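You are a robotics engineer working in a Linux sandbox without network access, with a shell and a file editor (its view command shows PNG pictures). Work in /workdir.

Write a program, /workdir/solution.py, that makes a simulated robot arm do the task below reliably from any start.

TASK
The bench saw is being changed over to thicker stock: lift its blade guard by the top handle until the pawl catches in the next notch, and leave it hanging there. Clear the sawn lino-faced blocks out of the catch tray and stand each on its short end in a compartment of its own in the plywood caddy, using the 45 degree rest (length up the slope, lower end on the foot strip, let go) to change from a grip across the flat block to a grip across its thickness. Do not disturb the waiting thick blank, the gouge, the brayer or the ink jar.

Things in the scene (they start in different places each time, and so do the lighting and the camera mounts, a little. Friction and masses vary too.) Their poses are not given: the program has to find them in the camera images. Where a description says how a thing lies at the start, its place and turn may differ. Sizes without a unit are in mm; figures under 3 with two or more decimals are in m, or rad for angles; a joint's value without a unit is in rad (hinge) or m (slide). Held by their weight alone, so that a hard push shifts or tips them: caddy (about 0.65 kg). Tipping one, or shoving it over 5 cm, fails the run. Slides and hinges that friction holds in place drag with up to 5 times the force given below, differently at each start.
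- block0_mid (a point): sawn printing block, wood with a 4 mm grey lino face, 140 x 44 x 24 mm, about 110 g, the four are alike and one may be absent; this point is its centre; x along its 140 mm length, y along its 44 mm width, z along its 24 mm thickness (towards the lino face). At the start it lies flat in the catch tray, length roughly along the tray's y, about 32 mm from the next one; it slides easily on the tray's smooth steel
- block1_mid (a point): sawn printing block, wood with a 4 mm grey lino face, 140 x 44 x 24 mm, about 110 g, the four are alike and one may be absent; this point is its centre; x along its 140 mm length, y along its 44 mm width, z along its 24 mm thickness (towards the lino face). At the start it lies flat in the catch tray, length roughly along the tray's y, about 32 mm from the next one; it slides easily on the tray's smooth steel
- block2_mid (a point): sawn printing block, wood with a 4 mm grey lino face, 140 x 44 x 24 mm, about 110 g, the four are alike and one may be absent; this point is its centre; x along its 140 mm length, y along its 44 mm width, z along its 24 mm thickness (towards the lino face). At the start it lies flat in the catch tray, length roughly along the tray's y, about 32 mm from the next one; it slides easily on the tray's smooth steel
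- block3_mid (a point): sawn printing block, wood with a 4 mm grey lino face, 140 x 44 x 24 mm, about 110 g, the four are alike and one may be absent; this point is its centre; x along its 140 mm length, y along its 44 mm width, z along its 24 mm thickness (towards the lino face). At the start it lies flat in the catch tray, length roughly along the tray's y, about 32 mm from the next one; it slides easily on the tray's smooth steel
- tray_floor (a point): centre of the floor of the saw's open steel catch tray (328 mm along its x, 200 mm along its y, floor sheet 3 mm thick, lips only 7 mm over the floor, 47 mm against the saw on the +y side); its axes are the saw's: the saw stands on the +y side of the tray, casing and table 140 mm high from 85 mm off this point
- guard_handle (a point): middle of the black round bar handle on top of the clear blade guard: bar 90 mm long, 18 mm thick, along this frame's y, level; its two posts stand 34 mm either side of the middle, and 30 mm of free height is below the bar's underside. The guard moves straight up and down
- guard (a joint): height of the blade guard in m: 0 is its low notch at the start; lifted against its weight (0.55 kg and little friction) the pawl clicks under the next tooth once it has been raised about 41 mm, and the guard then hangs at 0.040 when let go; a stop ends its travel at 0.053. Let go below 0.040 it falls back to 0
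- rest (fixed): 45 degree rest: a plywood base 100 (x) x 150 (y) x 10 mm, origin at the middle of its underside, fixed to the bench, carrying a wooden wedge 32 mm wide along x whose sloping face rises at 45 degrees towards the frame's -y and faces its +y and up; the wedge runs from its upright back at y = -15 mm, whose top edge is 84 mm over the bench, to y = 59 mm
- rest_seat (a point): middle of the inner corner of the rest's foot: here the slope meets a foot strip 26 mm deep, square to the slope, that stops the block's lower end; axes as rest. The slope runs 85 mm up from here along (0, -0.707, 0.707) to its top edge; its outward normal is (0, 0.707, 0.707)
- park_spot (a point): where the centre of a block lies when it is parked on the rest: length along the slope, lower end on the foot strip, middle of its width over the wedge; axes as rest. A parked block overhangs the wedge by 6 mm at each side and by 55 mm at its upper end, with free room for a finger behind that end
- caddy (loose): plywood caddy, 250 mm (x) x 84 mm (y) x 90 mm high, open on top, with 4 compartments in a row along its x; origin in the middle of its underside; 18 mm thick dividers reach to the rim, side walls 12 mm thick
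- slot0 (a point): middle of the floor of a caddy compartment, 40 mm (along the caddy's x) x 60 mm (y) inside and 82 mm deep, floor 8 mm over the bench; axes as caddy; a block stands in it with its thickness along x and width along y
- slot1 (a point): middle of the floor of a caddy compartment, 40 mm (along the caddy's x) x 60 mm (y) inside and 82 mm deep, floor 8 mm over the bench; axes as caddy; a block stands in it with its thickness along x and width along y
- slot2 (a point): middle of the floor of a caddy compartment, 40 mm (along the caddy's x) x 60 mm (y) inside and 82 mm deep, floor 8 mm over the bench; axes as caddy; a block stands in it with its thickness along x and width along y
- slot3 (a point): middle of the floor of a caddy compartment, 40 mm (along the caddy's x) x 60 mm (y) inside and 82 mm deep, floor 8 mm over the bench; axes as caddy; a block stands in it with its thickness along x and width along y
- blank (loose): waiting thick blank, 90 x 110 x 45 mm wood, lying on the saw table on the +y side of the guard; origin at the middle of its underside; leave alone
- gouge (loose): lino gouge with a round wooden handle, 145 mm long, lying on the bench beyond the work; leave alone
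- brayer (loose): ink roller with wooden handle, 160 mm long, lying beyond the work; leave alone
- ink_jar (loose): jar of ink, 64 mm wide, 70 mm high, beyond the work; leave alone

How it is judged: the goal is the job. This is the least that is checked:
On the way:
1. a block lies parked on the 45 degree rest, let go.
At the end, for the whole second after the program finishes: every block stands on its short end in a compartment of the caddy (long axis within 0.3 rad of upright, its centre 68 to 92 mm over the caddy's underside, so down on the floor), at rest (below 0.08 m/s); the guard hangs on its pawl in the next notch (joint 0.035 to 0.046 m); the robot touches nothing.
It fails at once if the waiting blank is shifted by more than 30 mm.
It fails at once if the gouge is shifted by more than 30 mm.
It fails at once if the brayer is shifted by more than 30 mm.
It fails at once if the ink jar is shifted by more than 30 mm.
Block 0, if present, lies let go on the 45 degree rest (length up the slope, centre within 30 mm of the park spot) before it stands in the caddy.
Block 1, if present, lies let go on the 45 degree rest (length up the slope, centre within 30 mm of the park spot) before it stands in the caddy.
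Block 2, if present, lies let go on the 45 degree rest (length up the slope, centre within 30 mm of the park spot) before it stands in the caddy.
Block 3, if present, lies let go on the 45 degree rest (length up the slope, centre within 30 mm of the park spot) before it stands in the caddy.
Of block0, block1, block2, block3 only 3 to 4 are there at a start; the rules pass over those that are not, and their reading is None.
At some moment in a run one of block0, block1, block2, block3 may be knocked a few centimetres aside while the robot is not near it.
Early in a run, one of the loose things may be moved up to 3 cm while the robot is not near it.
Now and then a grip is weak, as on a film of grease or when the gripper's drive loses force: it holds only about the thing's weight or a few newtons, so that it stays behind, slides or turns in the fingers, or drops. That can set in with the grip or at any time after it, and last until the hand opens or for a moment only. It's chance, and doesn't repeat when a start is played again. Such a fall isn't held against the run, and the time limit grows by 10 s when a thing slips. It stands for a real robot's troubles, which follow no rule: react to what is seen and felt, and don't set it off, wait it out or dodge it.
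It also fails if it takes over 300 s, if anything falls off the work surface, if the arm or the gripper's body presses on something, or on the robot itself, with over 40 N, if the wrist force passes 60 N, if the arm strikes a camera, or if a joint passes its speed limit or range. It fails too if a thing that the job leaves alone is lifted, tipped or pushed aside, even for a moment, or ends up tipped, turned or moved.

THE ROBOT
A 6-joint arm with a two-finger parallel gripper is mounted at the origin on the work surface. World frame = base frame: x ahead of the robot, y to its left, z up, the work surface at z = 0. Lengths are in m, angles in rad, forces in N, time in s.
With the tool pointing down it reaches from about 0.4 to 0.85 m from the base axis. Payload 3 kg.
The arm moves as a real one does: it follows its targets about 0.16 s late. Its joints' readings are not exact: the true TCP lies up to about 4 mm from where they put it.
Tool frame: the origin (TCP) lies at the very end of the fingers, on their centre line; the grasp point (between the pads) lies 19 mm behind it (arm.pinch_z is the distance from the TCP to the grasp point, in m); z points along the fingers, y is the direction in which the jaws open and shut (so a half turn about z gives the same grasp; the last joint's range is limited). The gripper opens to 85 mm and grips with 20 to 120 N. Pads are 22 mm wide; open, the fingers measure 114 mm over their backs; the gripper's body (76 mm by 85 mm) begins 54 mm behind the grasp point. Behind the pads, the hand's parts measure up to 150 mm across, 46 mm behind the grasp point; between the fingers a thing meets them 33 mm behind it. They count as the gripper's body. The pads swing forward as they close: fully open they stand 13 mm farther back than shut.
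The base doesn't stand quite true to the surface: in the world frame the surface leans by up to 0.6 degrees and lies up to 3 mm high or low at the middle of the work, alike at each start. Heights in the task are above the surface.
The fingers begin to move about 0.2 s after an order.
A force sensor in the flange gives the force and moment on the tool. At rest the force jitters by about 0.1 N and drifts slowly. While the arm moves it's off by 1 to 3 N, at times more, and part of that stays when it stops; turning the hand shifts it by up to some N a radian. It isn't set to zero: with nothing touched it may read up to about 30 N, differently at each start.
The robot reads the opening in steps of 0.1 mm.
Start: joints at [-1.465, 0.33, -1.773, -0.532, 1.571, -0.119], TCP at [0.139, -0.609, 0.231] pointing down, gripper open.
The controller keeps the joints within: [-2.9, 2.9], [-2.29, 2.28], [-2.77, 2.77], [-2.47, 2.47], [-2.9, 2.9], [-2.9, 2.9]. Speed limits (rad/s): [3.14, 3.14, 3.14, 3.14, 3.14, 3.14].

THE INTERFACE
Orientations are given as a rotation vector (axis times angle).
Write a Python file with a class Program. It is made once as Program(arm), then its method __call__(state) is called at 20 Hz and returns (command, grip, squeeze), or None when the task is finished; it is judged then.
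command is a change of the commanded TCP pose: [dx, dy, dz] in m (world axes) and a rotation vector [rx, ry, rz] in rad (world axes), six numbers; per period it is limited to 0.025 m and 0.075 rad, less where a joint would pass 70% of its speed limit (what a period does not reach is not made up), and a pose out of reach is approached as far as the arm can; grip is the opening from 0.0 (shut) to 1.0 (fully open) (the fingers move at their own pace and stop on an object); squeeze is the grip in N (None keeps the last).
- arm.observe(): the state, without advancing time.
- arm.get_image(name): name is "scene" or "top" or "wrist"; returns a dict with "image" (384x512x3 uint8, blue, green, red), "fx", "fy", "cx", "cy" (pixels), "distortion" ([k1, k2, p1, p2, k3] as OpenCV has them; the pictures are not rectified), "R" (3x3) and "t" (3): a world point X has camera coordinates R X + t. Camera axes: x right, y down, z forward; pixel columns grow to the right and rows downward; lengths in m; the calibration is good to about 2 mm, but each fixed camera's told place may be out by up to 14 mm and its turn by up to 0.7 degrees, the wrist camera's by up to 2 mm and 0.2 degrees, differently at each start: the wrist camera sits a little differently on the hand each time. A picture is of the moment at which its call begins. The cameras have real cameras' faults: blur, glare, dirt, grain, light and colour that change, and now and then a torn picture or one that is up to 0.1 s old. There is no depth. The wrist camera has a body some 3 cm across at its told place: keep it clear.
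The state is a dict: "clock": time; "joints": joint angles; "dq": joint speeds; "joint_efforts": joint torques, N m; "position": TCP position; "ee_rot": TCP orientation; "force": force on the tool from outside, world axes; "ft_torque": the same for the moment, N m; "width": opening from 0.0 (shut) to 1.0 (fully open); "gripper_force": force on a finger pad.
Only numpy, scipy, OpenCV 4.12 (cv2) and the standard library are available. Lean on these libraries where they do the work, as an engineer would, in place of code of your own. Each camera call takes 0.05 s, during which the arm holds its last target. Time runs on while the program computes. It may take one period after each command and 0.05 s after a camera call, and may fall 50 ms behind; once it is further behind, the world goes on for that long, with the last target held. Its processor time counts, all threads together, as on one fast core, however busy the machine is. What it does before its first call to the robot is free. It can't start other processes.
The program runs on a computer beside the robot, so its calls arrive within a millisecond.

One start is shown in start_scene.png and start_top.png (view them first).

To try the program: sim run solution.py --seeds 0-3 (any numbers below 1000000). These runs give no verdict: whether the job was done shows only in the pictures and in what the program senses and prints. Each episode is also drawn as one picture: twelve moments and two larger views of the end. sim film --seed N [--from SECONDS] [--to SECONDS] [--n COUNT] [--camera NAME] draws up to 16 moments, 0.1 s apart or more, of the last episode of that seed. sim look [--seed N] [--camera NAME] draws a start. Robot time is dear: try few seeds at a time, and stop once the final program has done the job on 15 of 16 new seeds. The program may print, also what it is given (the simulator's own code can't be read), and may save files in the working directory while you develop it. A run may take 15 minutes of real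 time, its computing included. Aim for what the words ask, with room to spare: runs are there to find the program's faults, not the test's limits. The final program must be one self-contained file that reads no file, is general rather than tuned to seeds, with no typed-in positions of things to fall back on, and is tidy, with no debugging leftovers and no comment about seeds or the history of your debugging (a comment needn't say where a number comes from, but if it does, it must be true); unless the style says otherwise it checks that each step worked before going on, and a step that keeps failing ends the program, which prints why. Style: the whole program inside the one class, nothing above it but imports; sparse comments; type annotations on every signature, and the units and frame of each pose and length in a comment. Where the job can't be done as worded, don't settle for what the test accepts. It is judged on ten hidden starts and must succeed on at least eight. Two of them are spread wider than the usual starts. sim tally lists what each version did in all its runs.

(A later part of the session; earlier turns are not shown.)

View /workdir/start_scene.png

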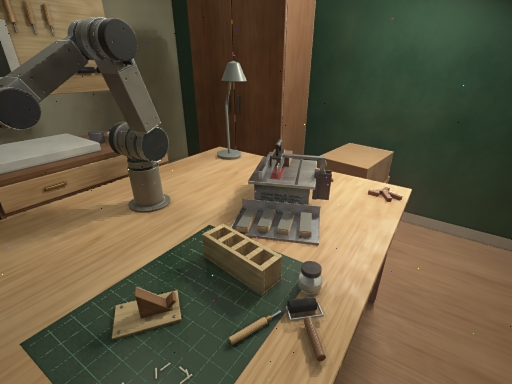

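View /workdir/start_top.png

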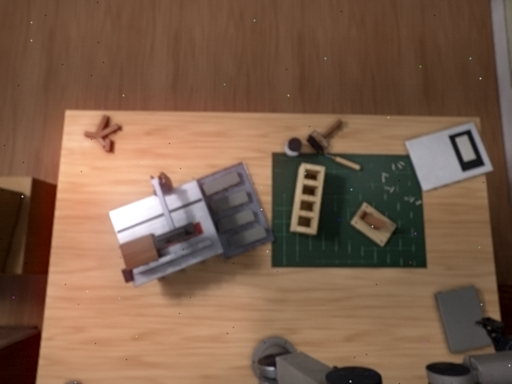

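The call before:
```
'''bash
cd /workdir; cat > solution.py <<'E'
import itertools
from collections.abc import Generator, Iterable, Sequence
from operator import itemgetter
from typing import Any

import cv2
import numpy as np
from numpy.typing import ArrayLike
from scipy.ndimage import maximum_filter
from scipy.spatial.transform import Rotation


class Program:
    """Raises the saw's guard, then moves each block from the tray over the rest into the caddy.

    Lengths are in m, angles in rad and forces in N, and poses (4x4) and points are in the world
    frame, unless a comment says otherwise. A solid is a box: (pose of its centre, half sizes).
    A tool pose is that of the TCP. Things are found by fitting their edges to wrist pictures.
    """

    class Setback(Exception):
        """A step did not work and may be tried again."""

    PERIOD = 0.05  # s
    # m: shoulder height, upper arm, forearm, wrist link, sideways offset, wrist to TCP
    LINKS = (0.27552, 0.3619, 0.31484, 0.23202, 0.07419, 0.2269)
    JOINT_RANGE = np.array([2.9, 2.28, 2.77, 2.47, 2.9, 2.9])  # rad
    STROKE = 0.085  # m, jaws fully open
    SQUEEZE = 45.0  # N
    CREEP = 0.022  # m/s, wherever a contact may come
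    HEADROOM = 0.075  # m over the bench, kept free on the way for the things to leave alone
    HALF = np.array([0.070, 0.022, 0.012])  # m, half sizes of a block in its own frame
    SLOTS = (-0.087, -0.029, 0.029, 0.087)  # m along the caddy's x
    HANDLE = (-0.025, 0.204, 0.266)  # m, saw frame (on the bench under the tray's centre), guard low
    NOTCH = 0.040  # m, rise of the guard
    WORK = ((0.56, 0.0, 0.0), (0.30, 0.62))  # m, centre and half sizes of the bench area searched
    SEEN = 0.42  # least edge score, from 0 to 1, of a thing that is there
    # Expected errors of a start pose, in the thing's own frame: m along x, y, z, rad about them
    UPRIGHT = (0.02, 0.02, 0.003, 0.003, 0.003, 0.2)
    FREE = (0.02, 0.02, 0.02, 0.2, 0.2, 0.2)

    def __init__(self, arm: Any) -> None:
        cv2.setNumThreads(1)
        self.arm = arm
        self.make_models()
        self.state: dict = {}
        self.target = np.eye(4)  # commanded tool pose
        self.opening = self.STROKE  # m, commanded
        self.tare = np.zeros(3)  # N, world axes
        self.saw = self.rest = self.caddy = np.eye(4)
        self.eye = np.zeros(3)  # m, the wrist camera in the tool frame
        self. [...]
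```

```text
[511.58 180.79   0.19   0.    -0.    -0.19] [ 500.38 -136.18    4.36   -0.      0.     -0.61] [ 399.81 -405.21    2.45    0.     -0.     -0.28] [0.54, 0.31, 0.36, 0.39, 0.29, 0.64, 0.41, 0.42, 0.34, 0.36, 0.61, 0.53, 0.55, 0.55, 0.5] 3.563159942626953
0.25924086570739746
[-108.01    2.87   14.8     0.      0.      1.59] 0.31 (np.float64(-0.86), array([404.76, 203.59,   7.63,   3.14,  -0.  ,  -1.75]), array([ 0.303,  0.714, -2.496, -1.639,  1.568,  2.049]), (0.062, 0.044, 0.0195)) 0.13
park -0.3906134381252623 [ 499.69 -137.18   80.94   -3.14    0.79    0.96] [-0.135  0.533 -1.953 -0.487  0.89  -0.943]
regrip (array([ 487.77, -154.3 ,  112.41,   -2.36,    0.  ,   -0.61]), array([-0.778,  0.414, -2.376, -1.052,  2.342, -0.236]), (0.05, 0.024, 0.033))
[ 316.2  -380.97  117.41   -3.14    0.     -1.85] [-1.029  0.301 -2.343 -1.074  1.572  0.825]
[ 371.89 -397.17  117.44   -3.14    0.     -1.85] [-0.955  0.391 -2.184 -1.005  1.572  0.898]
[ 427.58 -413.37  117.47   -3.14    0.     -1.85] [-0.894  0.484 -2.011 -0.925  1.572  0.96 ]
[ 483.28 -429.57  117.5    -3.14    0.     -1.85] [-0.842  0.582 -1.824 -0.835  1.572  1.012]
[545.39 243.93  -1.45  -0.     0.     0.59] [ 527.75 -143.55    4.87   -0.     -0.     -0.71] [ 410.18 -349.67    2.92   -0.     -0.     -0.16] [0.66, 0.37, 0.39, 0.41, 0.47, 0.68, 0.45, 0.47, 0.38, 0.42, 0.59, 0.53, 0.52, 0.53, 0.51] 3.0771942138671875
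0.30921483039855957
[-110.36    6.     15.69   -0.      0.      1.57] 0.32 (np.float64(-1.0), array([449.51, 187.19,   6.8 ,  -3.14,  -0.  ,  -0.98]), array([ 0.242,  0.718, -2.389, -1.537,  1.569,  1.226]), (0.062, 0.044, 0.0195)) 0.14
[43.58 -2.49 13.38  0.    0.    1.52] 0.35 (np.float64(-1.07), array([582.34, 265.45,   4.5 ,   3.14,  -0.  ,  -1.03]), array([ 0.313,  0.843, -1.861, -1.134,  1.568,  1.343]), (0.062, 0.044, 0.0195)) 0.17
[117.87  -3.98  12.22  -0.    -0.     1.61] 0.56 (np.float64(-0.75), array([644.97, 305.43,   3.35,  -3.14,   0.  ,  -0.95]), array([ 0.338,  0.95 , -1.57 , -0.949,  1.572,  1.286]), (0.05499999999999999, 0.044, 0.0195)) 0.17
[-37.     7.5   12.23   0.    -0.     1.56] 0.13 (np.float64(-1.04), array([509.7 , 229.15,   3.34,  -3.14,   0.  ,  -1.  ]), array([ 0.288,  0.763, -2.148, -1.339,  1.575,  1.284]), (0.062, 0.044, 0.0195)) 0.15
[-89.66 -84.03  12.89   0.    -0.    -0.03] 0.58 None 0.26
Traceback (most recent call last):
  File "/workdir/dev/t6.py", line 18, in <module>
    pp=P.plan_place(np.linalg.inv(pl[1])@b,P.parkings()); print('park',pp[0],f(pp[1]),P.solve(pp[1]))
                                  ~~^^^
TypeError: 'NoneType' object is not subscriptable
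```

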